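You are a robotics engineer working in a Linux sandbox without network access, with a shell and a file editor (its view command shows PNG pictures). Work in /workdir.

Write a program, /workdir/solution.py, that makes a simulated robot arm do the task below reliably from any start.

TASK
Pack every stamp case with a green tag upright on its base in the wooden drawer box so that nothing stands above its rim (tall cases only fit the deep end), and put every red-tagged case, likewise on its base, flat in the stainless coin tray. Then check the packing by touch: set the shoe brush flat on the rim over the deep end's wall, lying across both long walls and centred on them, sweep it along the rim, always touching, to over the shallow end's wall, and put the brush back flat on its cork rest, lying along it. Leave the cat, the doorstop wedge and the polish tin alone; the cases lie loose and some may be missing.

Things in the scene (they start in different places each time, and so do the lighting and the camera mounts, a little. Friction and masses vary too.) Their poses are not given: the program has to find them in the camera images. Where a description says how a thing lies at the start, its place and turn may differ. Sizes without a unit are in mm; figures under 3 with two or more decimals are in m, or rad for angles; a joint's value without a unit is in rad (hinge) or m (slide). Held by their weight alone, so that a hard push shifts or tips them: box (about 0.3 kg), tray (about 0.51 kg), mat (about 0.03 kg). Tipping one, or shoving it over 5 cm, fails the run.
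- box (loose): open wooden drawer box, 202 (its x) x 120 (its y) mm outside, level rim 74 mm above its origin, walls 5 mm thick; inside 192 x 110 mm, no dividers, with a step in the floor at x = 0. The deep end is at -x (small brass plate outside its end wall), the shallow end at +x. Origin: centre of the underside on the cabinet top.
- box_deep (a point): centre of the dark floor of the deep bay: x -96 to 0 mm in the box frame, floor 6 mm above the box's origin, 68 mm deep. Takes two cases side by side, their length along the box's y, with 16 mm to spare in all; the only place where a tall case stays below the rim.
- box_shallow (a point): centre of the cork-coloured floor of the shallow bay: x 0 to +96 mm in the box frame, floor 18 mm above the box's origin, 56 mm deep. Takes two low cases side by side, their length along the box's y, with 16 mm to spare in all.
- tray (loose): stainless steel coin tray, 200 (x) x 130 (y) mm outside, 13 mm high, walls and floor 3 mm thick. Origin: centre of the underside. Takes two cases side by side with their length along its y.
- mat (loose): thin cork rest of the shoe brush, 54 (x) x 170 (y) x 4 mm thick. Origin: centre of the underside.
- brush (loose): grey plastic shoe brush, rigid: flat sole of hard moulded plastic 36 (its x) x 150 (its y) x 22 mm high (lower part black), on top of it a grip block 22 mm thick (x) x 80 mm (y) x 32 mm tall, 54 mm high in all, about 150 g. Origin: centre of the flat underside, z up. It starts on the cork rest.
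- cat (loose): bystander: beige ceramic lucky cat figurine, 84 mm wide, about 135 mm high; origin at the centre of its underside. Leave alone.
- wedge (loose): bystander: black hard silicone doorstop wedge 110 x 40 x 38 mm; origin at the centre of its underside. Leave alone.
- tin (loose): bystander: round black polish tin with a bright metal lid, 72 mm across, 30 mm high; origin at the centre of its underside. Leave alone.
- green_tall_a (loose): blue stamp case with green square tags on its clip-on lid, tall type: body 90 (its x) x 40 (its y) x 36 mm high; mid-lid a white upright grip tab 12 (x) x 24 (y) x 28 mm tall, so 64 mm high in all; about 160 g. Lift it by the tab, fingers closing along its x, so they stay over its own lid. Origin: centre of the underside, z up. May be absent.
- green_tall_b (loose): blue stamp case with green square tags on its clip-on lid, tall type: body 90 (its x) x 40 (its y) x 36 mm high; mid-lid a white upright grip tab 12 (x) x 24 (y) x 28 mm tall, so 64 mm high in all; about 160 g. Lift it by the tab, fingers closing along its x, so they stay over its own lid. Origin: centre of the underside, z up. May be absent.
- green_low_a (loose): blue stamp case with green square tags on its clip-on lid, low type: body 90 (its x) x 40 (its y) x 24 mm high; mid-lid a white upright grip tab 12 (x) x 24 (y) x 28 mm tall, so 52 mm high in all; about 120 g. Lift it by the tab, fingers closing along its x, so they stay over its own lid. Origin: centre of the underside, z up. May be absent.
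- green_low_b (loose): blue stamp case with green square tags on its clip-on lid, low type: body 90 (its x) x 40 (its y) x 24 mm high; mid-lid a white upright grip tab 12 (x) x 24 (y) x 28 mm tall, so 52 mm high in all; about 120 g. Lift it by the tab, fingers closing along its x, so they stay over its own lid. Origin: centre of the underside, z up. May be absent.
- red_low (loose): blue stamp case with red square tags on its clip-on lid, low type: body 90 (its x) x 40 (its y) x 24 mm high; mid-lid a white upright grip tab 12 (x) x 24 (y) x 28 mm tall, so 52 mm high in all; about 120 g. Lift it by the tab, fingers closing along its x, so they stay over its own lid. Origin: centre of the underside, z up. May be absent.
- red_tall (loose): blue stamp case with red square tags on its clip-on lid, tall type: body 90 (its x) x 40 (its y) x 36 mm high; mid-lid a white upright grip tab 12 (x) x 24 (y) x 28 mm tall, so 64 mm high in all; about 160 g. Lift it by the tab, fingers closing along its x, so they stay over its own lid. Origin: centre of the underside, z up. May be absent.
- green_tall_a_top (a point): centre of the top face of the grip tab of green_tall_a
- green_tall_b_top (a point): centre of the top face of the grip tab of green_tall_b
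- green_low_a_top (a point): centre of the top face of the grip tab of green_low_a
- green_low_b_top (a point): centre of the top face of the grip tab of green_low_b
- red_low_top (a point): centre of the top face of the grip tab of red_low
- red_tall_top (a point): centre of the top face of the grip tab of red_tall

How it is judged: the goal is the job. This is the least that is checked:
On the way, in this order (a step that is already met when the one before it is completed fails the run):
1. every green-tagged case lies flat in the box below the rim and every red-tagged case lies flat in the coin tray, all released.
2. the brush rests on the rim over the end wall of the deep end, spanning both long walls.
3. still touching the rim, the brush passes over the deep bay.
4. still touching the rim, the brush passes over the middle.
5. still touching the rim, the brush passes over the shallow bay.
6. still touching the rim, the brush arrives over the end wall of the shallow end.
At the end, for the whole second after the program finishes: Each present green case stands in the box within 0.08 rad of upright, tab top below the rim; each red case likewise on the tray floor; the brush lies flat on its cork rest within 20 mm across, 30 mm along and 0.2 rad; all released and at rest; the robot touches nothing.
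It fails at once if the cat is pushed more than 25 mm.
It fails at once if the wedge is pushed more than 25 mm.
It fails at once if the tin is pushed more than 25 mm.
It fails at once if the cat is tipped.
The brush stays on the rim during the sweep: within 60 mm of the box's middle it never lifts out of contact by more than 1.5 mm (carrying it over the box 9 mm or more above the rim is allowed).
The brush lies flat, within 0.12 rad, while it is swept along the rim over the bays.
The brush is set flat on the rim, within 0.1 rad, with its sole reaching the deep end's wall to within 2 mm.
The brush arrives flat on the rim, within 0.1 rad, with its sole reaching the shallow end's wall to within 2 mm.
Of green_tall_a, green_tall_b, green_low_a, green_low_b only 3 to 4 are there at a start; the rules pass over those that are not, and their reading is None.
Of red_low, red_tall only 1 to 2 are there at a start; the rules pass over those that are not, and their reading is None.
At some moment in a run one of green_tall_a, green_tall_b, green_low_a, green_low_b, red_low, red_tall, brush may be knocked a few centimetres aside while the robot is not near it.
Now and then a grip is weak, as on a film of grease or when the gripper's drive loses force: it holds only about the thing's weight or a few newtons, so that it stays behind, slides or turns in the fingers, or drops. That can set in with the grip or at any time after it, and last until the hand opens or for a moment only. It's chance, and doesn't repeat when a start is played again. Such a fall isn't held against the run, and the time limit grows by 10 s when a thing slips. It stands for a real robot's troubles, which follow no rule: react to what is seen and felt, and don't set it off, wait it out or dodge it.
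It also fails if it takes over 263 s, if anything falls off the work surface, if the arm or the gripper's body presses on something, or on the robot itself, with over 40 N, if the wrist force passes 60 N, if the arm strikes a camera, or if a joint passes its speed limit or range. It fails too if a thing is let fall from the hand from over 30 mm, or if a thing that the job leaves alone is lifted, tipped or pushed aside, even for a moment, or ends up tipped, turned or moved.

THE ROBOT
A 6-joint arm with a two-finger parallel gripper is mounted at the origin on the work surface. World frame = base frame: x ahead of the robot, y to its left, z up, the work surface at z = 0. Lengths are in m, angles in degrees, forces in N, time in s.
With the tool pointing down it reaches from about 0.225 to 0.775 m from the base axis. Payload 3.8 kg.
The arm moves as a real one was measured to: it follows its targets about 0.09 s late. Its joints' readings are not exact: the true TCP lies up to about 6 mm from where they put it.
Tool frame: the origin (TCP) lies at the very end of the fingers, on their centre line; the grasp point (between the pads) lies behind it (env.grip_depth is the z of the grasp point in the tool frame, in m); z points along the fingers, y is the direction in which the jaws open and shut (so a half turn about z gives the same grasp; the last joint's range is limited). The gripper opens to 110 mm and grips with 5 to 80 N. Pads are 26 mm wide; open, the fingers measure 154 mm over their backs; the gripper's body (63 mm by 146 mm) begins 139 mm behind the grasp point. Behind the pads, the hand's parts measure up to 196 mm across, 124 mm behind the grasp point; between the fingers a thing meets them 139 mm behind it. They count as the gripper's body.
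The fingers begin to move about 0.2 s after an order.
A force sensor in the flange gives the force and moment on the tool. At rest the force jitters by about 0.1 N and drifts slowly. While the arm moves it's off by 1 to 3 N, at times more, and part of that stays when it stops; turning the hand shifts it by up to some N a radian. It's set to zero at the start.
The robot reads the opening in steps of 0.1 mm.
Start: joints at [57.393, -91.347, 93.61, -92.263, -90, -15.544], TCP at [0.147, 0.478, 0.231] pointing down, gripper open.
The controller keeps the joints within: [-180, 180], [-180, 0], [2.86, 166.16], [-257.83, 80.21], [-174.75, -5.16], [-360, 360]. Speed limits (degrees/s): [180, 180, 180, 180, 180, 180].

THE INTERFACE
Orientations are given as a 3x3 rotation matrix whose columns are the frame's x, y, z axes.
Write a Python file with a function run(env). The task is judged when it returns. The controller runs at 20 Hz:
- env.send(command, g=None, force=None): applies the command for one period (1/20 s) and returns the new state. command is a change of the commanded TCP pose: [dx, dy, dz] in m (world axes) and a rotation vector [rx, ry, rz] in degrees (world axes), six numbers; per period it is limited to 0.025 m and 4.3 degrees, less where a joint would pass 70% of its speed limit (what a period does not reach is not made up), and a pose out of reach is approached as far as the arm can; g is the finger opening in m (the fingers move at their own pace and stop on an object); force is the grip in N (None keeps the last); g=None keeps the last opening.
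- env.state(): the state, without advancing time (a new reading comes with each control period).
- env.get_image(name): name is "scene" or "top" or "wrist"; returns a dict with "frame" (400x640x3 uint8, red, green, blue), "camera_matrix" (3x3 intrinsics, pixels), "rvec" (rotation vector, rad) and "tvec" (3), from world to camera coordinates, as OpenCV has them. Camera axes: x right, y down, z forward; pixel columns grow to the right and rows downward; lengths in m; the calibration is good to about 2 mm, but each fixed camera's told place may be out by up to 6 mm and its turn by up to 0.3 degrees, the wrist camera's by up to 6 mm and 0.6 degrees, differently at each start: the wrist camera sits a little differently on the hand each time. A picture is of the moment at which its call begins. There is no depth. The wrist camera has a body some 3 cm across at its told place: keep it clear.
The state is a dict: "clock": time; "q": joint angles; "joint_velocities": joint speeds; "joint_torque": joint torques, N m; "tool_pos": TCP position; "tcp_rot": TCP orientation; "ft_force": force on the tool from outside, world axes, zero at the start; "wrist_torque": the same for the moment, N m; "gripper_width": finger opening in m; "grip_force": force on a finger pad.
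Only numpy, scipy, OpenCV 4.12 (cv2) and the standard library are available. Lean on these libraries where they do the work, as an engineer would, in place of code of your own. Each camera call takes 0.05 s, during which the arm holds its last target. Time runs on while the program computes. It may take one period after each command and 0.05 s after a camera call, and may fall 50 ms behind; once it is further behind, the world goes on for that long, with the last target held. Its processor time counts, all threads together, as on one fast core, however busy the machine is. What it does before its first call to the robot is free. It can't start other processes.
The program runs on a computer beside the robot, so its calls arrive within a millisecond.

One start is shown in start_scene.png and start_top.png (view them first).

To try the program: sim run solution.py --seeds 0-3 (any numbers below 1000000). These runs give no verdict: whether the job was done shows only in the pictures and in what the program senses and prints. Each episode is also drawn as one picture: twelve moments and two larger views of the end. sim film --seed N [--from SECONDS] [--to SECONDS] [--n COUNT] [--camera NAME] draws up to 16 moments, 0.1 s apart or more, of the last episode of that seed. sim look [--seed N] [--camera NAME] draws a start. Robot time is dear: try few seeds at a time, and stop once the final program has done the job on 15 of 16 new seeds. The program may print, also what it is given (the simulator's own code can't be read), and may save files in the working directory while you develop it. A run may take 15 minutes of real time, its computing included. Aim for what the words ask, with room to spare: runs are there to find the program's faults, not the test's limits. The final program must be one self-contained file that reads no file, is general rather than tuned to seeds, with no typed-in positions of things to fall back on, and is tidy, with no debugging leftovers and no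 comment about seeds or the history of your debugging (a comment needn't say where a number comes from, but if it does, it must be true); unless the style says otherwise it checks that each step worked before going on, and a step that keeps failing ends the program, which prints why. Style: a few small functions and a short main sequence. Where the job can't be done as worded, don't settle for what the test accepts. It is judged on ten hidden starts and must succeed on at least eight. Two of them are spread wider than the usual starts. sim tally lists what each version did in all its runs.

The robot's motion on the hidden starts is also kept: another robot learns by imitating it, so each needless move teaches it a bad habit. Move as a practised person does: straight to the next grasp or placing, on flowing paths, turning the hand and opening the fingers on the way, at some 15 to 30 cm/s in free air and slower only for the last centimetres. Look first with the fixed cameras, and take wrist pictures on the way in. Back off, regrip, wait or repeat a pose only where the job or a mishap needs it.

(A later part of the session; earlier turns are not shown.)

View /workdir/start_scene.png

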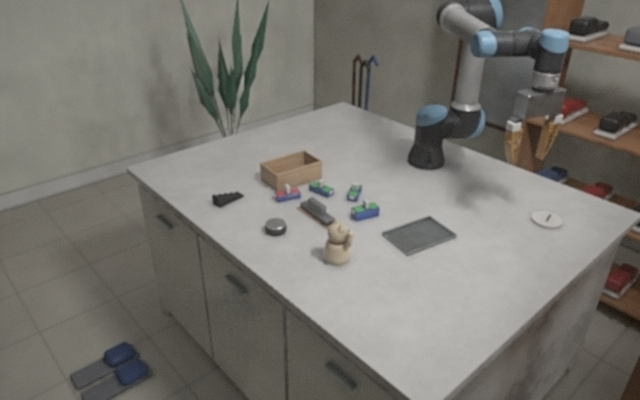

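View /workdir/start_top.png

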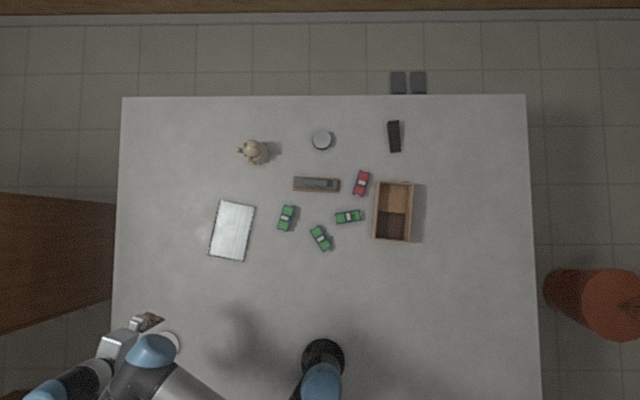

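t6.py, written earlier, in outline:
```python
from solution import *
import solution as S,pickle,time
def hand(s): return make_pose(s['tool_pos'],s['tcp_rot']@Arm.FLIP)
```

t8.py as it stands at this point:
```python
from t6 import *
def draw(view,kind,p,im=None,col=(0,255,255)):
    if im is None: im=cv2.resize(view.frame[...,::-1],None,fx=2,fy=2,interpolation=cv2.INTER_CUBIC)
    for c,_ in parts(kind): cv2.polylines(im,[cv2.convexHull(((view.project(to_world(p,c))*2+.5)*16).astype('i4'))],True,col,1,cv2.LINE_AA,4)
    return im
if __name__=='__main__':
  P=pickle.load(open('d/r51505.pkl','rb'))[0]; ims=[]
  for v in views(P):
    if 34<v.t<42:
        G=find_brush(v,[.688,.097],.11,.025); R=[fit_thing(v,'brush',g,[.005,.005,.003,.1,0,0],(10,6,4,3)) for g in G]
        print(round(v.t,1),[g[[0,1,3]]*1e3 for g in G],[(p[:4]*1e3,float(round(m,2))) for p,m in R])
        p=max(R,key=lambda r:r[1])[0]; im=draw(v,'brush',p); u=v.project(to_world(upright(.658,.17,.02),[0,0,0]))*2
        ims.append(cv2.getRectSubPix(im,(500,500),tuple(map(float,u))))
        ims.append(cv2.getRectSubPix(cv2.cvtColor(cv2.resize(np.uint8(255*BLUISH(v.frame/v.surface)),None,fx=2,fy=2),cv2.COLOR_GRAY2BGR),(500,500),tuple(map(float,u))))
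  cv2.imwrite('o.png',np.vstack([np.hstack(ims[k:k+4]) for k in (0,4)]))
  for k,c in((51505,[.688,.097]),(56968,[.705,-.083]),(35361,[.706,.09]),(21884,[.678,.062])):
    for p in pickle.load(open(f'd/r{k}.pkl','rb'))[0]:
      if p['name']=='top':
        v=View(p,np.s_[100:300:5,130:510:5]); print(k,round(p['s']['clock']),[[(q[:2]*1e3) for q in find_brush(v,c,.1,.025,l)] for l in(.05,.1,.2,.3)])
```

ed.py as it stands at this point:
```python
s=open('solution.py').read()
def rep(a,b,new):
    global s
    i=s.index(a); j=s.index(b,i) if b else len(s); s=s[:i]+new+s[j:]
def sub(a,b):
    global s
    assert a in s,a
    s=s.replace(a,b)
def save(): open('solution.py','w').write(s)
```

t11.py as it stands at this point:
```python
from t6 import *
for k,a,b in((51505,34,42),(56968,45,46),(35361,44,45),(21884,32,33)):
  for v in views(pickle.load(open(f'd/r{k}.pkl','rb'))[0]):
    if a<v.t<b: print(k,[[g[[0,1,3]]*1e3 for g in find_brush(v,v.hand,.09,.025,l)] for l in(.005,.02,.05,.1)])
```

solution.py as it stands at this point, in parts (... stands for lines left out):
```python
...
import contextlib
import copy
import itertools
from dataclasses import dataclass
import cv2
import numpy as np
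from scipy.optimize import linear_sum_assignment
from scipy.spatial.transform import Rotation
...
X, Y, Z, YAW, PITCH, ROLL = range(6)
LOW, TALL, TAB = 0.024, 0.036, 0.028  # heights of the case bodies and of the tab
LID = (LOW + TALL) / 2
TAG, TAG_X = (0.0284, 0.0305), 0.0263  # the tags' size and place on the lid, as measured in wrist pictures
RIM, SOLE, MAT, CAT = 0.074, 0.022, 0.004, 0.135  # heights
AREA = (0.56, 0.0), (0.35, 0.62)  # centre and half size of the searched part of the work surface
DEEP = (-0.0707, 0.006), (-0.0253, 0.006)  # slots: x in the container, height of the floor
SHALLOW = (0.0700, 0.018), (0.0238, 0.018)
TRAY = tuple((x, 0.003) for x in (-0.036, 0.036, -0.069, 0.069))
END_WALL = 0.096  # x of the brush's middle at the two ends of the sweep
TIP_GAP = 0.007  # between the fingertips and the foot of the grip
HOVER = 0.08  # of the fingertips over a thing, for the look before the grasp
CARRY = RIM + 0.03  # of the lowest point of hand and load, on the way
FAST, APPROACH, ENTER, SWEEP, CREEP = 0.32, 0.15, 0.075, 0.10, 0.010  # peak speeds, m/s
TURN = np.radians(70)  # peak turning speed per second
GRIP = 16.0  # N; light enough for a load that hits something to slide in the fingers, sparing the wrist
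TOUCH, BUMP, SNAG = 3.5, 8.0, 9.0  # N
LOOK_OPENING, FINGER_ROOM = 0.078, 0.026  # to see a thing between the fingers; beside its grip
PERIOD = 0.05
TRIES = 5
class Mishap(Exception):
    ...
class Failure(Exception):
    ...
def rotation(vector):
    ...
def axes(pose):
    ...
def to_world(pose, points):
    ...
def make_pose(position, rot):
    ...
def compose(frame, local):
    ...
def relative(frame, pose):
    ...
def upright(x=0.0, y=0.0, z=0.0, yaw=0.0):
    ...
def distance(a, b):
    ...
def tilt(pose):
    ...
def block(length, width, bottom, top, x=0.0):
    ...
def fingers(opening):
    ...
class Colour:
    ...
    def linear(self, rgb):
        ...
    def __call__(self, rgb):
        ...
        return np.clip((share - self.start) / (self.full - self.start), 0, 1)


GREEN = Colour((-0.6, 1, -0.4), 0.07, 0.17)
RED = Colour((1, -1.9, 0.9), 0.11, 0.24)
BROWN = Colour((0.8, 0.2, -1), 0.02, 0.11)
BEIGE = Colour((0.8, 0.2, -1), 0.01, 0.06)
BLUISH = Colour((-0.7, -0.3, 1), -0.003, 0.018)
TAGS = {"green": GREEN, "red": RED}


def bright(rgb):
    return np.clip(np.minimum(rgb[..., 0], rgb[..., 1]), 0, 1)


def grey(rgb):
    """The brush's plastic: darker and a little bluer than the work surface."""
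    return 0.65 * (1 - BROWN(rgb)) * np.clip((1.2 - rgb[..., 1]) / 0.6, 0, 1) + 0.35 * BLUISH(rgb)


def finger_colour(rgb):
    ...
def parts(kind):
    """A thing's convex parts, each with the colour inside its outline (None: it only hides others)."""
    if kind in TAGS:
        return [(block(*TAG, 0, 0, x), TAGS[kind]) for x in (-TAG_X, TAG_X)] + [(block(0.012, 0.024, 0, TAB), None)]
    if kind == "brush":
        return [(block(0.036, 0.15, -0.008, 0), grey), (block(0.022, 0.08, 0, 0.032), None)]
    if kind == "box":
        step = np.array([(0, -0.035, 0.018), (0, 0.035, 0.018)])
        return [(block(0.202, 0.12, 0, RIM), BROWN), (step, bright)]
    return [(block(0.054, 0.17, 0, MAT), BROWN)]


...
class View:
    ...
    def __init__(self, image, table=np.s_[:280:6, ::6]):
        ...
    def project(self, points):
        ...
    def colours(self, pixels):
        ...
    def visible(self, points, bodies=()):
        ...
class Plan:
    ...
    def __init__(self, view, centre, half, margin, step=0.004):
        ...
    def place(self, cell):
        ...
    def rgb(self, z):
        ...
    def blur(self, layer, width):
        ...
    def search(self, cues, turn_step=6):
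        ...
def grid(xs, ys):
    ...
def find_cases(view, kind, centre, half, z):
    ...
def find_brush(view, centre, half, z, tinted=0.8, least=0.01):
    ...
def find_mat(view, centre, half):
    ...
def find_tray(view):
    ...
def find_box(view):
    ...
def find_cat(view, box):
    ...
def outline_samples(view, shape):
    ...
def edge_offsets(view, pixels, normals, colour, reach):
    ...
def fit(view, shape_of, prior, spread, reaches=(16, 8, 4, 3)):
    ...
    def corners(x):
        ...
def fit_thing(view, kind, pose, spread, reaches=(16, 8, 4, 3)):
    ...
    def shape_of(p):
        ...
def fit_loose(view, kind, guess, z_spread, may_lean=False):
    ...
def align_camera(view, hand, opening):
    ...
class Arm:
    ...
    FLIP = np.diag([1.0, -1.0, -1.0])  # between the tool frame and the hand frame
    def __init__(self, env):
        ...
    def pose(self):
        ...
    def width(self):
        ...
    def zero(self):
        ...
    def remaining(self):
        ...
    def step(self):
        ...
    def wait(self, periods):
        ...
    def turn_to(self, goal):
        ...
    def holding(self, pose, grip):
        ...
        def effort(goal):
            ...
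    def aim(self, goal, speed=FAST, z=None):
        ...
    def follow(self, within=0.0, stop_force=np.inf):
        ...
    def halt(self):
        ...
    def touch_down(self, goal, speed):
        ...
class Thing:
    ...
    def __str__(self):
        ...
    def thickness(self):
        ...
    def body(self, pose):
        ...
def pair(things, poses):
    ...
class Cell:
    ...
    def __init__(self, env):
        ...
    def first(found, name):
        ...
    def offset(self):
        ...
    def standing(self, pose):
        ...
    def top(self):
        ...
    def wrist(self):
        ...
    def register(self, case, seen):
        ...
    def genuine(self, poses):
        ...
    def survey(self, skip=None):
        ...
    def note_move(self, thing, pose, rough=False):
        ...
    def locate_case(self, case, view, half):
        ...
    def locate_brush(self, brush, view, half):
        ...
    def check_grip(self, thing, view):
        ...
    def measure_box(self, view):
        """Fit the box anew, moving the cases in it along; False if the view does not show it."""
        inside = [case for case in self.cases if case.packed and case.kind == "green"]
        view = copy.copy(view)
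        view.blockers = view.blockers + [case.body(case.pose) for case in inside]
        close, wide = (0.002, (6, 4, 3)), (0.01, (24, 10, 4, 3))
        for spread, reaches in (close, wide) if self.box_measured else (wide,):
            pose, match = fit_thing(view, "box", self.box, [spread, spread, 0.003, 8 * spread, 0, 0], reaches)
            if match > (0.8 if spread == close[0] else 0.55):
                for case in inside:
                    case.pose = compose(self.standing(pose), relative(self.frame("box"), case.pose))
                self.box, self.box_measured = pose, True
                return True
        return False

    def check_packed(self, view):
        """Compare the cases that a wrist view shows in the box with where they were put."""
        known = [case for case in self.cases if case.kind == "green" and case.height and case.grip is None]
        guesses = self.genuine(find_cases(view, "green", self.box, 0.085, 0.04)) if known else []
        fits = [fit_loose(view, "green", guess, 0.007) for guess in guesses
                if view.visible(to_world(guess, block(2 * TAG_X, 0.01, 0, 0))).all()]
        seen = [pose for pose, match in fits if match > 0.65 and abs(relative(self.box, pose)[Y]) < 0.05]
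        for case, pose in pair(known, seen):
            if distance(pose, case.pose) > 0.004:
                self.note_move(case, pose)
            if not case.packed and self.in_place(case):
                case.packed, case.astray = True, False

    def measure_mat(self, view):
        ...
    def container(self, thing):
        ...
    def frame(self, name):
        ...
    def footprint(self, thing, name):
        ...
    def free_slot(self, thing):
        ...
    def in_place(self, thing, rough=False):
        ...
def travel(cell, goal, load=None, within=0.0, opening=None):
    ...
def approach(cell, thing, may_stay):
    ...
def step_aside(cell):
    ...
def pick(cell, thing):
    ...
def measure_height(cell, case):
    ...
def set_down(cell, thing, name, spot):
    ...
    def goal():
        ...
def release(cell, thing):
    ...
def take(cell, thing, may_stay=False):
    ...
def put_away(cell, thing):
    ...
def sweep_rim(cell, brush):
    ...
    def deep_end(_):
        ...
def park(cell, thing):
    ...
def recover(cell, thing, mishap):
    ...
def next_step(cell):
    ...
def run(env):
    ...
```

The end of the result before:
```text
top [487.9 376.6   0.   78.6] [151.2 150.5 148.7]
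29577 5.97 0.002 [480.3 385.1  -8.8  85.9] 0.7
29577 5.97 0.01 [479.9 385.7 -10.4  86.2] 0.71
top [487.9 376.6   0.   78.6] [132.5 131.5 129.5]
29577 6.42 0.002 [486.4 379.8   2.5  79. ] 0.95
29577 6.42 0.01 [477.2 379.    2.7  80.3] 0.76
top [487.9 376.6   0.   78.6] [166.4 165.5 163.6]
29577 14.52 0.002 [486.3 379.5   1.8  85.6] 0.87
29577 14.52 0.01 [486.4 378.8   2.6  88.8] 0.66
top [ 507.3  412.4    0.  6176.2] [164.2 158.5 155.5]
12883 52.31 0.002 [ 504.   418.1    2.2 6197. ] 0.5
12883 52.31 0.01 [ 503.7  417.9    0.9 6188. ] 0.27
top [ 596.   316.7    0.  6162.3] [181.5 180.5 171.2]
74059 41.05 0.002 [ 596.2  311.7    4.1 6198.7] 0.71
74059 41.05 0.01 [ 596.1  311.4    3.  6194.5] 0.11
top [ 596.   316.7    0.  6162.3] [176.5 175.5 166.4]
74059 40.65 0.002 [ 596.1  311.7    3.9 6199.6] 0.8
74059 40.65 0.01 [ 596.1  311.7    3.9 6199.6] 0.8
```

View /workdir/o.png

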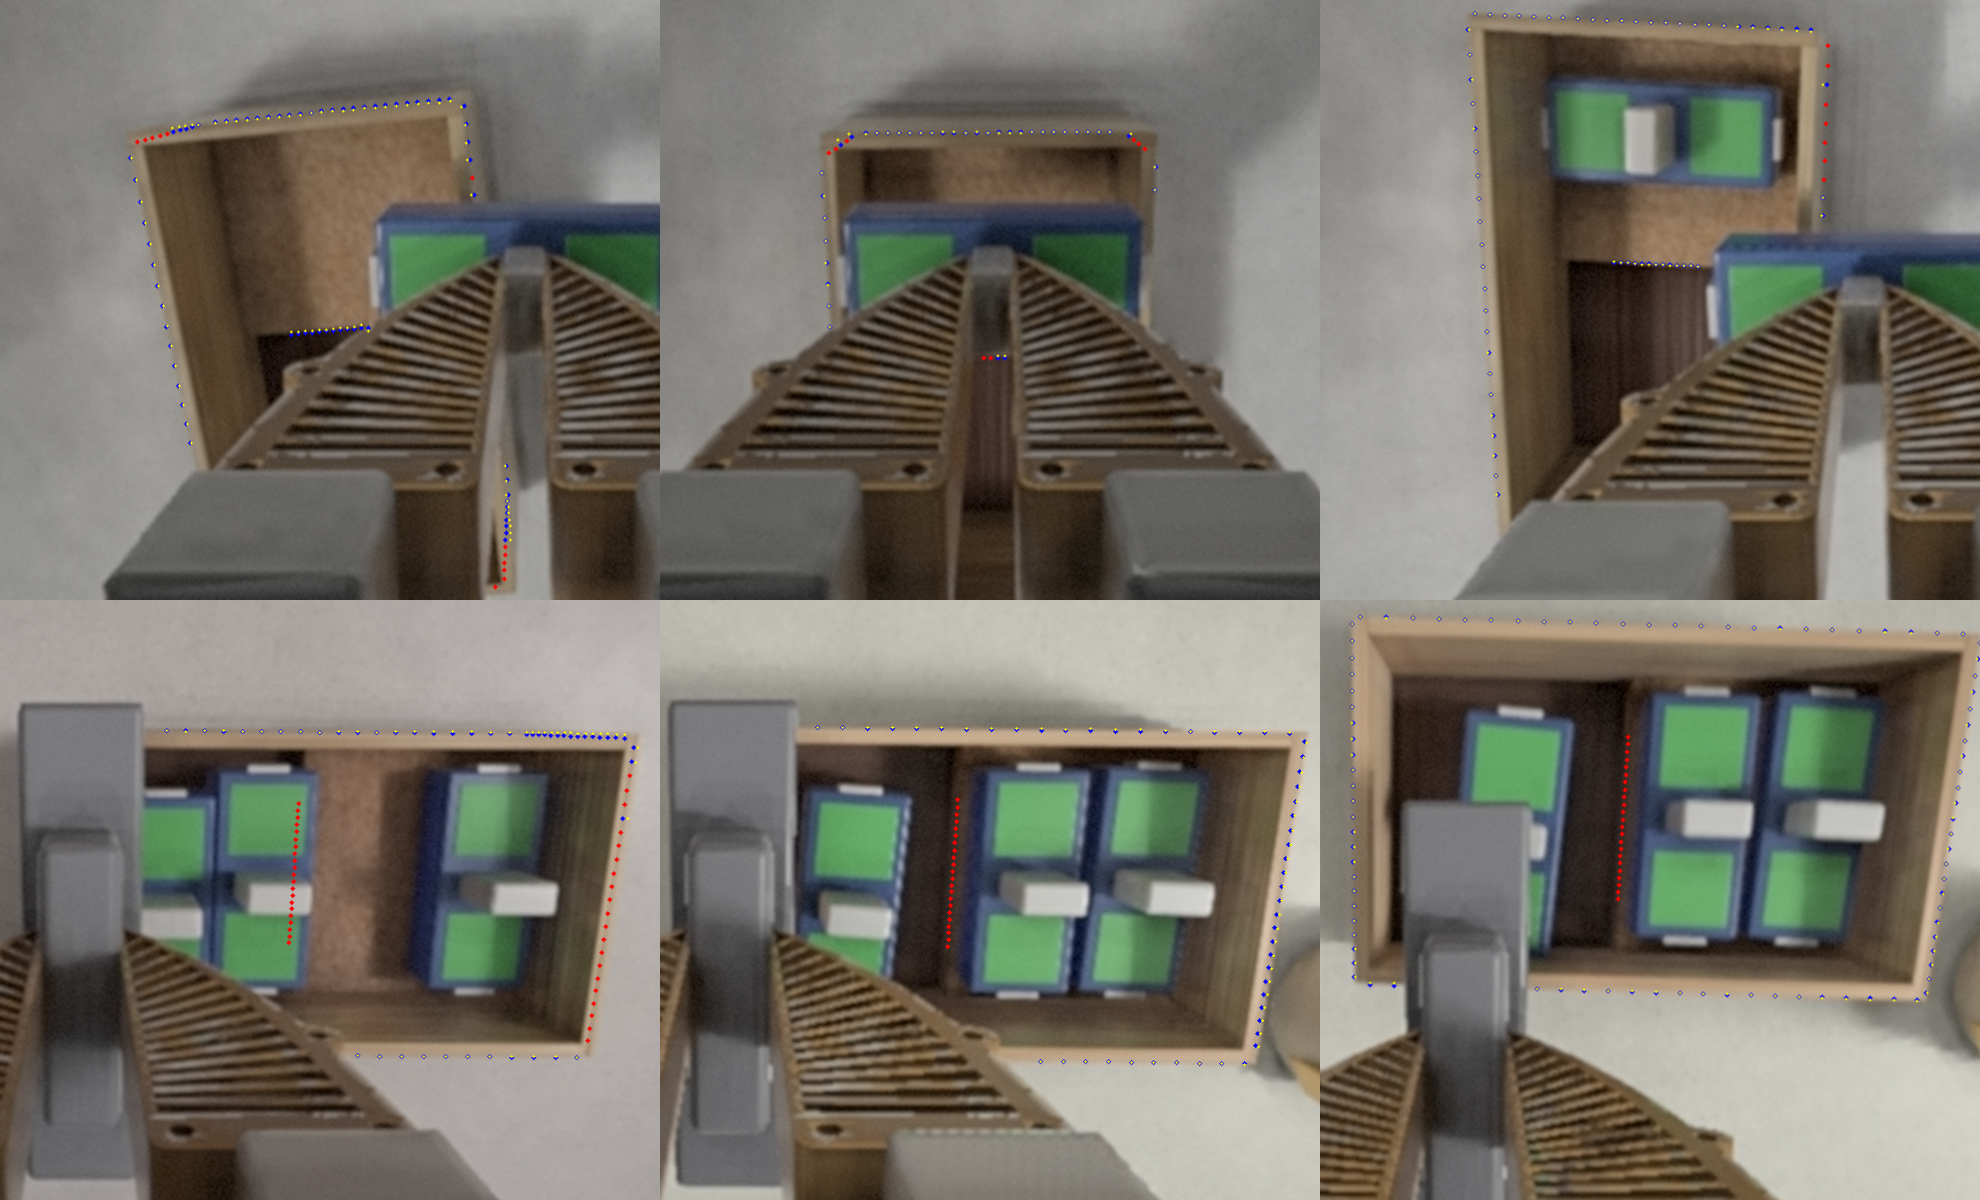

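```bash
cd /workdir; ls -la d/r*.pkl | wc -l; du -sh d; cat > t23.py <<'E'
from t6 import *
import glob
D=[]
for f in sorted(glob.glob('d/r*.pkl')):
    try: P,L=pickle.load(open(f,'rb'))
    except Exception as e: print(f,e); continue
    tops=[p for p in P if p.get('name')=='top']
    if not tops: print(f,'no top'); continue
    b=find_box(View(tops[0],np.s_[100:300:5,130:510:5]))
    if not b: print(f,'no box'); continue
    b=b[0]; V=[]
    for v in views(P):
        if v.w<.026 and v.hand[2]>.115 and distance(v.hand,b)<.19:
            g=compose(v.hand,upright(0,0,-.0068,np.pi/2)); v.brush=v.w>.018
            v.blockers.append(to_world(g,block(.036,.15,-.022,0) if v.brush else block(.094,.04,-.036,0))); V.append(v)
    D.append((f[3:-4],b,V)); print(f,len(V),b[:4]*1e3)
pickle.dump(D,open('box.pkl','wb'))
E
python3 t23.py; python3 -c "import matplotlib"
```

```text
17
671M	d
d/r12883.pkl 18 [ 507.3  412.4    0.  6176.2]
d/r16327.pkl 8 [ 530.1  387.6    0.  6132.2]
d/r16712.pkl 10 [371.5 360.4   0.  113.3]
d/r18624.pkl 8 [ 456.2 -218.5    0.  6313.3]
d/r19282.pkl 8 [ 575.1 -294.9    0.  6176.1]
d/r21884.pkl 5 [ 495.8  330.5    0.  6084.6]
d/r25710.pkl 8 [ 447.6  322.8    0.  6224.6]
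d/r29577.pkl 12 [487.9 376.6   0.   78.6]
d/r31586.pkl 12 [ 517.1  230.6    0.  6233. ]
d/r33137.pkl 12 [463.6 389.1   0.    3. ]
d/r33401.pkl 10 [ 421.5 -384.1    0.  6194.3]
d/r35361.pkl 6 [ 544.9  271.7    0.  6127. ]
d/r50385.pkl 10 [ 586.8  318.2    0.  6111.4]
d/r51505.pkl 8 [ 480.6 -367.2    0.    33.4]
d/r56968.pkl 10 [ 422.8 -382.2    0.   180.2]
d/r68079.pkl 12 [ 480.7 -351.7    0.   104.6]
d/r74059.pkl 18 [ 596.   316.7    0.  6162.3]
Traceback (most recent call last):
  File "<string>", line 1, in <module>
    import matplotlib
ModuleNotFoundError: No module named 'matplotlib'
```

```bash
cd /workdir; cat > t24.py <<'E'
from t6 import *
D=pickle.load(open('box.pkl','rb')); rows=[]
for k,b,V in D:
    row=[]
    for v in (V[0],V[1],V[-1]):
        xs,ys=np.meshgrid(np.arange(-.125,.125,.001),np.arange(-.08,.08,.001))
        rgb=v.colours(v.project(to_world(b,np.dstack([xs,ys,0*xs+.076]))))
        lin=BROWN.linear(rgb)
        row+= [np.uint8(np.clip(rgb[...,::-1]*190,0,255)),cv2.cvtColor(np.uint8(np.clip(lin*600+20,0,255)),cv2.COLOR_GRAY2BGR)]
    rows.append(np.hstack(row))
cv2.imwrite('o.png',np.vstack(rows[:9]));cv2.imwrite('o2.png',np.vstack(rows[9:]))
E
python3 t24.py
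```

View /workdir/o.png

View /workdir/o2.png

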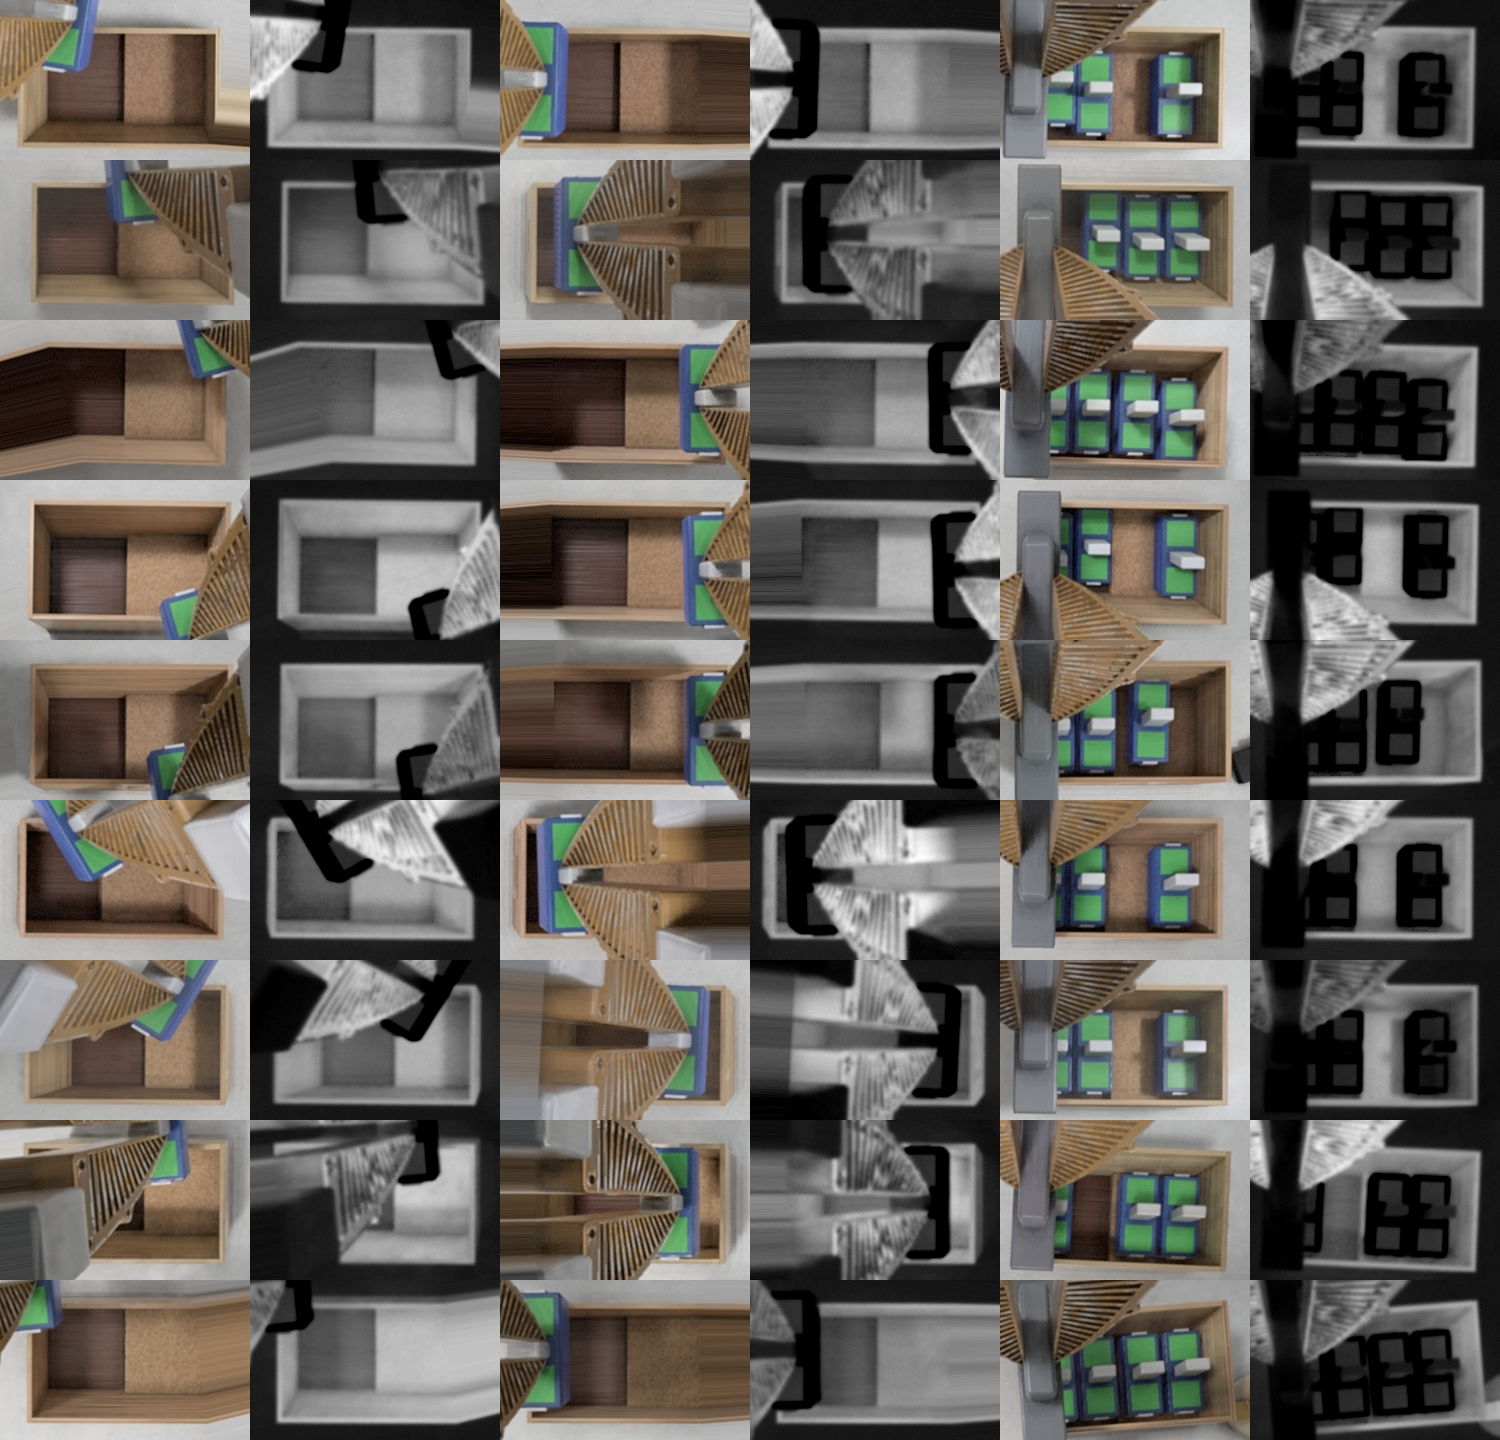

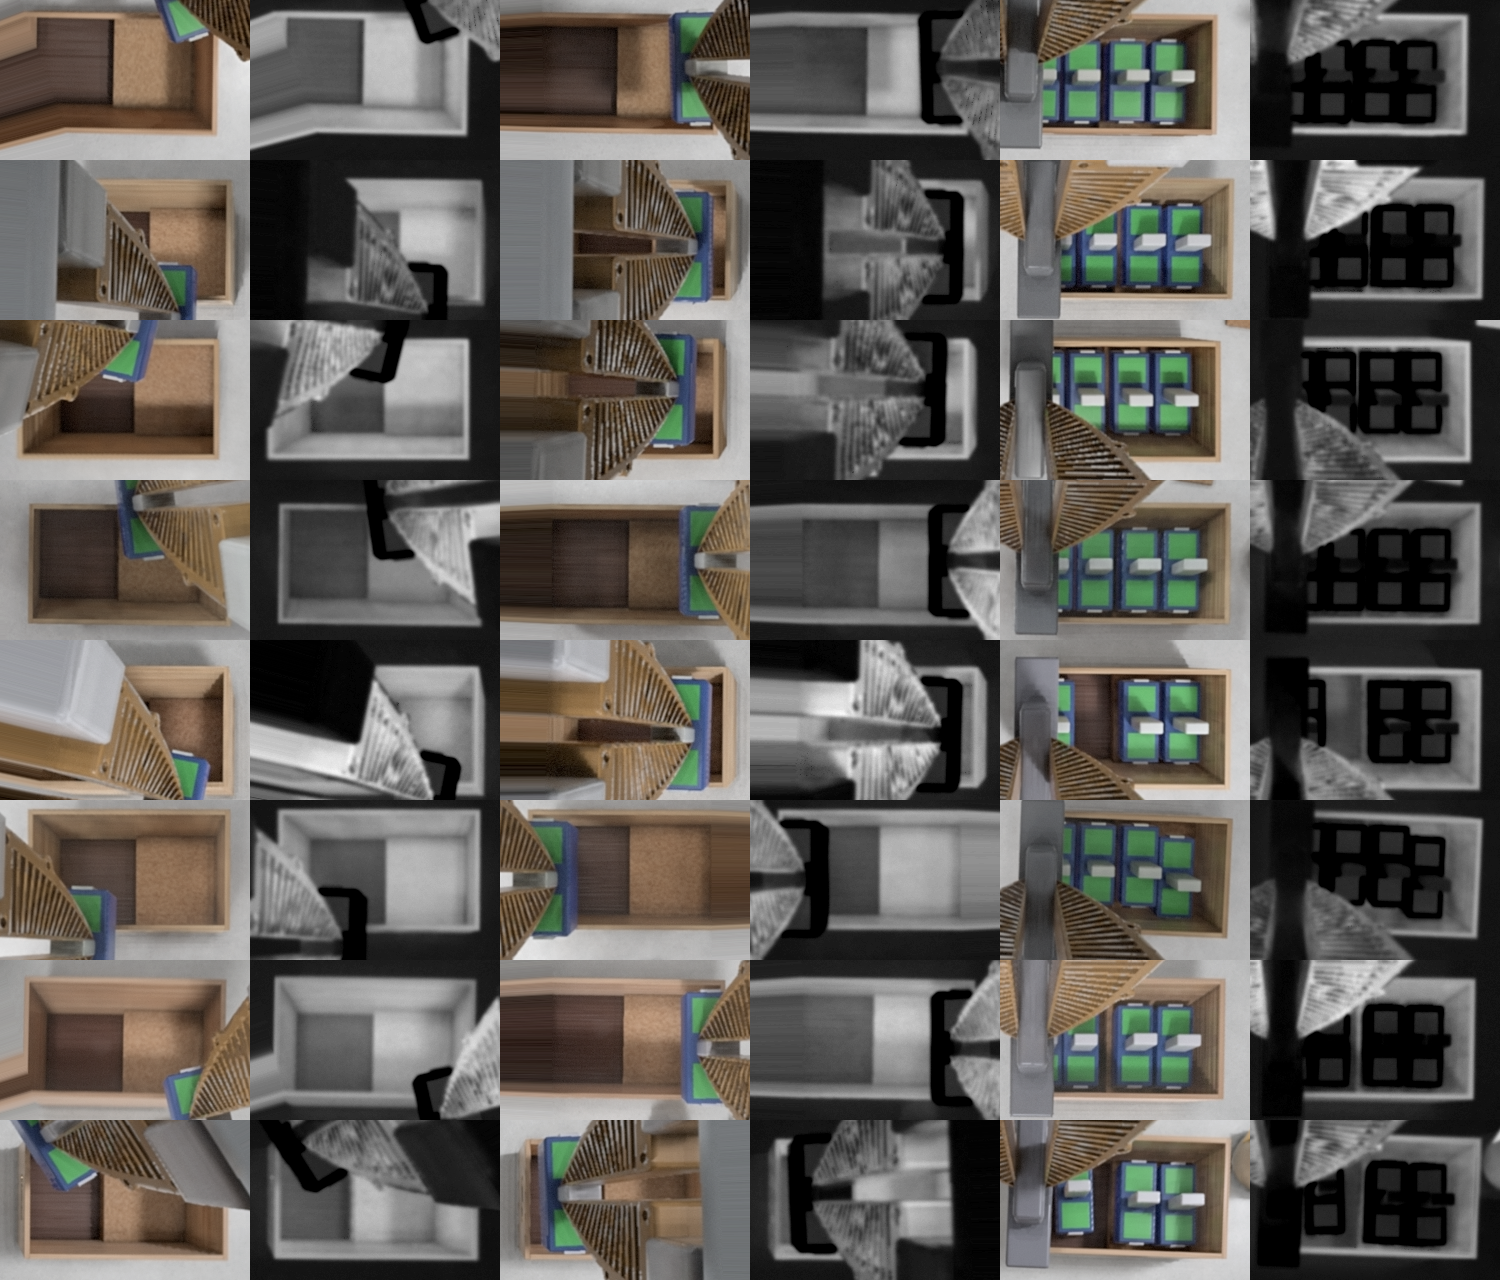

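```bash
cd /workdir; cat > t25.py <<'E'
from t6 import *
import sys
D=pickle.load(open('box.pkl','rb'))
step=np.array([(0,-0.035,0.018),(0,0.035,0.018)])
def cork(rgb): return np.clip(BROWN.linear(rgb)/0.3,0.2,1.2)
def woodlin(rgb): return np.clip(BROWN.linear(rgb)/0.1-0.1,0,1)
W=lambda a,b:Colour((.8,.2,-1),a,b)
VAR={'old':(BROWN,bright),'beige':(BEIGE,bright),'beige+cork':(BEIGE,cork),'w45+cork':(W(.01,.045),cork),'w35+cork':(W(.008,.035),cork),'w45':(W(.01,.045),None)}
op=S.parts
def use(n):
    a,b=VAR[n]; S.parts=lambda k:[(block(.202,.12,0,RIM),a)]+([(step,b)] if b else []) if k=='box' else op(k)
def wide(v,p): return fit_thing(v,'box',p,[.01,.01,.003,.08,0,0],(24,10,4,3))
def close(v,p): return fit_thing(v,'box',p,[.002,.002,.003,.016,0,0],(6,4,3))
if __name__=='__main__':
    T=[]
    use('w45+cork')
    for k,b,V in D:
        p=b.copy(); out=[]
        for v in V:
            for g in find_cases(v,'green',b,.09,.04):
                q,m=fit_loose(v,'green',g,.007)
                if m>.65 and abs(np.cos(q[3]-b[3]))<.5: v.blockers.append(to_world(q,block(.094,.04,-.03,0)))
            p[2]=.002; q,m=wide(v,p)
            if m>.55:p=q.copy()
            T.append((k,v,p.copy())); out.append('%.1f/%.1f/%.1f/%.0f:%.2f'%(*(relative(b,q)[:4]*1e3),m))
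        print(k,' '.join(out))
    pickle.dump(T,open('boxT.pkl','wb'))
    for n in VAR:
        use(n); rng=np.random.default_rng(0); E=[]
        for k,v,p in T:
            for _ in range(3):
                q,m=wide(v,upright(p[0],p[1],.001,p[3])+rng.normal(size=6)*[.005,.005,0,.03,0,0]); E.append((distance(p,q)*1e3,m))
        E=np.array(E); ok=E[:,1]>.55
        print(n,'rejected',(~ok).mean().round(3),'accepted >2mm',(ok&(E[:,0]>2)).mean().round(3),'>4mm',(ok&(E[:,0]>4)).mean().round(3),'match p5,50',np.round(np.percentile(E[:,1],[5,50])*100))
E
python3 t25.py
```

```text
12883 -6.3/7.6/2.5/10:0.98 -6.4/8.1/2.7/9:1.00 -6.3/7.6/2.4/10:0.99 -5.8/7.7/3.2/9:1.00 -6.0/7.2/-0.3/22:0.93 -5.1/5.9/2.7/21:0.93 -3.7/5.5/3.0/20:1.00 -2.5/5.4/2.2/21:1.00 -2.1/5.1/1.8/23:1.00 -1.8/4.9/1.5/23:1.00 -3.6/5.5/3.0/20:1.00 -2.4/5.3/2.1/22:1.00 -2.0/5.0/1.8/23:1.00 -1.9/5.0/1.6/22:1.00 -3.6/5.4/3.0/20:1.00 -2.5/5.4/2.2/21:1.00 -2.0/5.0/1.7/23:1.00 -1.9/5.1/1.6/22:1.00
16327 6.8/3.9/0.3/11:1.00 8.1/2.7/3.0/4:0.89 7.3/3.0/1.8/8:0.95 7.3/2.3/3.3/9:0.98 6.9/3.1/2.2/11:1.00 7.3/2.6/2.5/10:1.00 5.6/4.6/2.9/11:1.00 6.7/5.7/1.8/8:1.00
16712 -0.5/2.6/3.1/17:1.00 0.3/2.9/3.3/12:0.98 1.4/6.2/1.3/22:0.92 2.4/5.1/2.7/21:1.00 0.9/5.3/2.8/32:0.99 1.6/5.0/3.6/25:0.98 1.5/5.3/1.5/33:0.96 2.1/4.9/4.0/27:0.94 -1.1/4.4/3.9/24:0.98 0.6/3.2/1.3/28:0.83
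18624 3.5/-0.7/1.1/14:1.00 2.9/0.3/3.0/15:0.98 3.1/0.5/1.8/14:1.00 3.6/0.9/2.3/17:1.00 0.4/-0.4/2.4/11:0.91 0.4/-0.1/2.5/18:0.92 1.6/2.2/2.0/17:1.00 2.2/3.3/0.4/16:1.00
19282 5.6/3.5/1.9/6:1.00 5.3/3.7/2.3/8:0.91 7.0/2.3/-2.3/6:0.81 6.1/4.3/2.5/7:1.00 2.4/3.3/2.7/6:0.99 1.7/3.8/3.1/8:1.00 3.9/1.5/3.7/-8:1.00 4.5/0.8/2.2/-4:0.98
21884 -3.0/-1.8/2.5/11:0.89 -3.0/-1.1/2.9/11:1.00 -3.5/-1.4/3.0/10:1.00 -3.3/-1.8/3.7/10:0.97 -4.3/-3.2/2.6/13:0.97
25710 -0.5/4.0/1.4/9:1.00 -0.7/4.5/2.1/8:0.91 -0.4/5.6/1.9/10:1.00 -0.2/5.3/2.6/9:1.00 -0.6/4.9/1.6/10:1.00 -0.4/5.1/2.1/8:1.00 0.7/3.9/2.6/8:1.00 1.0/4.3/2.4/7:1.00
29577 -2.0/3.7/0.9/1:0.84 -1.3/3.1/2.5/3:0.91 -1.3/2.7/2.4/7:0.88 -1.0/3.2/2.8/3:0.92 -1.6/7.0/2.4/49:1.00 -1.6/7.4/2.7/45:0.96 -1.3/7.2/2.1/50:0.94 -1.2/7.5/2.2/47:1.00 -2.1/8.9/-0.8/50:0.87 -2.2/7.8/2.8/48:1.00 0.8/6.4/2.8/47:0.96 0.4/6.2/4.4/49:0.91
31586 2.5/3.0/1.8/3:1.00 2.3/2.9/2.1/3:1.00 2.6/3.2/1.9/2:0.99 2.1/3.0/2.2/2:0.98 3.1/9.4/1.2/-71:0.85 2.8/9.4/2.2/-74:1.00 3.3/9.5/1.8/-70:0.99 3.0/9.4/2.6/-73:1.00 3.2/9.6/0.2/-73:0.96 3.2/9.4/2.2/-73:1.00 5.1/7.5/2.7/-74:0.80 5.0/7.7/3.0/-76:0.96
33137 -8.7/-6.8/2.4/16:1.00 -7.8/-7.1/1.6/16:1.00 -9.0/-6.8/2.9/17:0.99 -8.1/-6.7/1.6/15:0.98 -8.1/0.1/-8.8/19:0.75 -7.3/-5.4/1.5/14:0.98 -9.2/-5.5/2.5/13:0.97 -7.4/-6.8/1.5/12:0.96 -9.5/-5.0/1.1/15:0.71 -8.3/-5.7/1.8/15:0.94 -10.6/-6.7/4.6/14:1.00 -8.4/-7.6/1.0/14:1.00
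33401 4.7/-0.8/3.2/6:0.98 4.3/-1.1/2.3/11:0.98 4.7/-0.5/2.2/10:1.00 4.1/-0.9/2.5/7:1.00 4.9/-0.9/2.9/6:1.00 4.9/-1.1/2.7/11:0.85 5.0/-0.5/2.9/9:1.00 4.5/-1.0/2.7/11:1.00 6.4/-2.5/3.1/12:0.91 7.9/-4.2/0.5/16:0.94
35361 -7.3/-1.5/3.1/-0:0.99 -8.2/-1.7/3.6/0:1.00 -8.1/-0.9/3.6/4:1.00 -8.1/-1.6/3.1/3:0.96 -8.2/-1.3/3.6/3:0.95 -5.7/1.4/1.8/2:1.00
50385 4.1/4.3/2.0/14:1.00 4.2/4.2/2.1/10:1.00 4.0/4.6/1.9/12:0.94 4.2/4.3/2.3/12:1.00 4.9/4.7/1.5/14:0.76 4.6/4.6/2.4/11:0.93 3.9/5.7/1.2/11:0.81 4.0/4.5/2.5/11:1.00 2.7/2.2/2.8/10:0.87 2.9/2.4/3.2/9:1.00
51505 2.1/5.7/3.0/8:1.00 1.7/6.1/3.2/7:0.93 2.3/6.3/2.9/8:1.00 1.5/6.5/4.2/6:0.97 2.1/6.1/3.0/5:0.99 1.7/6.3/3.6/7:0.94 3.6/7.9/3.5/9:0.80 3.4/7.9/3.1/11:0.75
56968 3.6/-11.0/2.6/2:0.97 3.1/-10.7/2.0/3:1.00 3.3/-10.7/2.0/1:1.00 3.2/-10.5/2.1/3:0.94 2.8/-10.4/2.5/5:1.00 3.3/-10.7/2.4/5:1.00 3.4/-10.7/1.5/2:1.00 3.3/-10.6/1.9/4:1.00 3.9/-6.1/2.3/42:1.00 4.4/-5.6/0.8/41:0.94
68079 -1.1/-3.0/1.4/16:1.00 -2.0/-1.9/2.8/17:0.98 -2.5/-2.7/1.2/17:1.00 -2.0/-1.7/1.6/13:0.98 -2.9/-3.6/2.0/8:1.00 -3.2/-2.4/2.3/13:1.00 -4.1/-3.4/2.1/13:0.91 -3.8/-2.4/2.7/16:0.98 -3.8/-2.4/3.2/17:0.98 -3.8/-2.3/3.3/18:1.00 -2.7/-3.0/2.6/13:0.98 -3.0/-2.8/3.5/16:0.77
74059 1.5/1.2/-4.7/7:0.86 1.5/-0.4/0.6/1:0.80 0.9/-0.9/3.4/5:1.00 0.9/-1.2/3.1/4:1.00 2.4/-3.4/2.4/38:0.99 2.2/-4.0/3.4/37:1.00 0.7/-5.0/3.8/37:0.80 0.7/-4.8/4.2/36:0.71 1.9/-5.7/3.0/37:0.76 1.9/-5.6/3.0/37:0.76 0.7/-5.0/3.9/37:0.79 0.7/-4.9/4.3/37:0.71 1.8/-5.6/3.1/37:0.76 1.9/-5.6/3.0/37:0.76 0.7/-5.0/3.9/37:0.78 0.7/-4.9/4.2/36:0.71 1.9/-5.6/3.0/37:0.76 1.8/-5.6/3.0/36:0.76
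old rejected 0.16 accepted >2mm 0.101 >4mm 0.08 match p5,50 [15. 98.]
beige rejected 0.006 accepted >2mm 0.03 >4mm 0.01 match p5,50 [ 79. 100.]
beige+cork rejected 0.006 accepted >2mm 0.008 >4mm 0.006 match p5,50 [79. 99.]
w45+cork rejected 0.0 accepted >2mm 0.002 >4mm 0.002 match p5,50 [76. 99.]
w35+cork rejected 0.0 accepted >2mm 0.002 >4mm 0.002 match p5,50 [75. 97.]
w45 rejected 0.0 accepted >2mm 0.061 >4mm 0.034 match p5,50 [ 89. 100.]
```

```bash
cd /workdir; cat > t26.py <<'E'
from t25 import *
from t8 import draw
import t8
T=pickle.load(open('boxT.pkl','rb')); use('w45+cork'); t8.parts=S.parts
for z0,sz in ((.001,.003),(.001,.001),(.001,.0005),(.001,0),(-.001,.001),(-.001,.0005),(.004,.001)):
    R=[fit_thing(v,'box',upright(p[0]+.003,p[1]-.003,z0,p[3]+.02),[.01,.01,sz,.08,0,0],(24,10,4,3)) for k,v,p in T]
    d=np.array([distance(R[i][0],R[i+1][0])*1e3 for i in range(len(T)-1) if T[i][0]==T[i+1][0] and 0<T[i+1][1].t-T[i][1].t<.8])
    m=np.array([r[1] for r in R]); z=np.array([r[0][2] for r in R])*1e3
    print(z0,sz,len(d),'pair diff mean %.2f p90 %.2f max %.2f'%(d.mean(),np.percentile(d,90),d.max()),'min match %.2f p5 %.2f'%(m.min(),np.percentile(m,5)),'z',z.min().round(1),z.max().round(1))
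ims=[]
for k,v,p in T:
    if p[2]<-.0005:
        im=draw(v,'box',p); c=v.project(p[:3]+[0,0,.07])*2; c[1]=np.clip(c[1],300,500); ims.append(cv2.getRectSubPix(im,(660,600),tuple(map(float,c))))
cv2.imwrite('o.png',np.vstack([np.hstack(ims[:2]),np.hstack(ims[2:4])]))
E
python3 t26.py
```

View /workdir/o.png

```text
0.001 0.003 87 pair diff mean 0.79 p90 1.48 max 5.58 min match 0.71 p5 0.76 z -9.1 4.5
0.001 0.001 87 pair diff mean 0.77 p90 1.42 max 2.37 min match 0.68 p5 0.81 z -0.8 3.2
0.001 0.0005 87 pair diff mean 0.77 p90 1.41 max 1.86 min match 0.68 p5 0.80 z 0.6 2.1
0.001 0 87 pair diff mean 0.76 p90 1.44 max 1.79 min match 0.71 p5 0.80 z 1.0 1.0
-0.001 0.001 87 pair diff mean 1.08 p90 2.18 max 3.37 min match 0.60 p5 0.77 z -2.5 2.6
-0.001 0.0005 87 pair diff mean 1.14 p90 2.37 max 3.02 min match 0.57 p5 0.73 z -1.4 0.8
0.004 0.001 87 pair diff mean 0.58 p90 0.98 max 1.47 min match 0.71 p5 0.77 z 1.7 4.5
```

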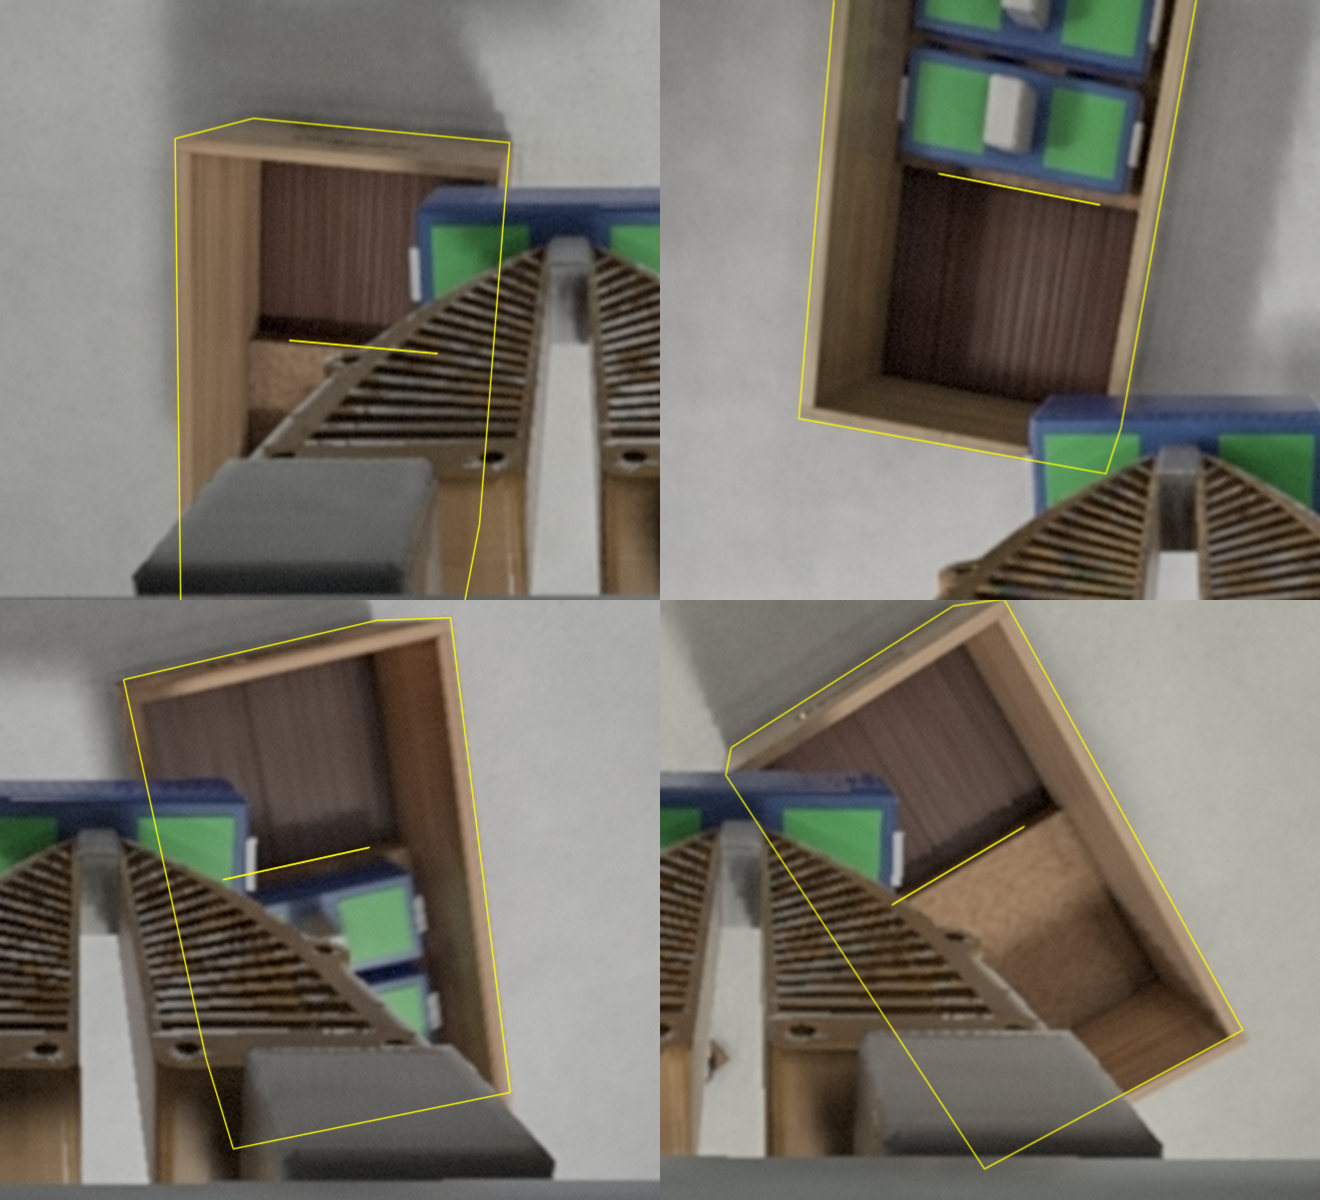

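```bash
cd /workdir; python3 - <<'E'
from ed import *
sub('''BLUISH = Colour(''','''WOOD = Colour((0.8, 0.2, -1), 0.01, 0.045)  # takes in the pale rim and the sheen of walls seen at a slant
BLUISH = Colour(''')
sub('''def grey(rgb):''','''def cork_floor(rgb):
    return np.clip(BROWN.linear(rgb) / 0.3, 0.2, 1.2)


def grey(rgb):''')
sub('''RIM), BROWN), (step, bright)]''','''RIM), WOOD), (step, cork_floor)]''')
rep('''        close, wide = (0.002''','''    def check_packed(''','''        guess = self.frame("box") + upright(z=0.002)  # its outline fits best a little above the cases' level
        pose, match = fit_thing(view, "box", guess, [0.01, 0.01, 0.001, 0.08, 0, 0], (24, 10, 4, 3))
        if match < 0.5:
            return False
        for case in inside:
            case.pose = compose(self.standing(pose), relative(self.frame("box"), case.pose))
        self.box, self.box_measured = pose, True
        return True

''')
save()
E
cat > t27.py <<'E'
from t6 import *
T=pickle.load(open('boxT.pkl','rb'))
for k in dict.fromkeys(t[0] for t in T):
    P=pickle.load(open(f'd/r{k}.pkl','rb'))[0]; top=[p for p in P if p.get('name')=='top'][0]
    b=find_box(View(top,np.s_[100:300:5,130:510:5]))[0]; p=[t[2] for t in T if t[0]==k][1]
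    print(k,relative(b,p)[[0,1,3]]*1e3,end='; ')
print()
# large shoves of the box since it was last measured
rng=np.random.default_rng(1)
for s in (.005,.01,.015):
    E=[]
    for k,v,p in T[::2]:
        a=rng.uniform(0,7); q,m=fit_thing(v,'box',upright(p[0]+s*np.cos(a),p[1]+s*np.sin(a),.002,p[3]+rng.choice([-1,1])*s*7),[.01,.01,.001,.08,0,0],(24,10,4,3)); E.append((distance(p,q)*1e3,m))
    E=np.array(E); ok=E[:,1]>.5; print(s,'rejected',(~ok).mean().round(3),'wrong',(ok&(E[:,0]>3)).mean().round(3),np.round(E[ok&(E[:,0]>3)]*[1,100]).tolist())
E
python3 t27.py
```

```text
12883 [-6.4  7.9  9.7]; 16327 [8.  2.7 3.9]; 16712 [ 0.3  3.1 11.1]; 18624 [ 3.2  0.2 12.7]; 19282 [4.9 3.7 7.7]; 21884 [-4.5 -1.1  7.3]; 25710 [-1.6  4.5  5.8]; 29577 [-1.3  3.3  5.1]; 31586 [1.8 2.8 4.9]; 33137 [-8.  -7.1 16.2]; 33401 [ 4.2 -1.2 11.7]; 35361 [-7.7 -1.7  3.5]; 50385 [3.9 4.3 8. ]; 51505 [1.4 6.  7.3]; 56968 [  3.1 -10.7   2.8]; 68079 [-2.5 -1.9 15.2]; 74059 [ 1.6 -0.2  2.1]; 
0.005 rejected 0.0 wrong 0.011 [[5.0, 100.0]]
0.01 rejected 0.0 wrong 0.0 []
0.015 rejected 0.0 wrong 0.011 [[17.0, 57.0]]
```

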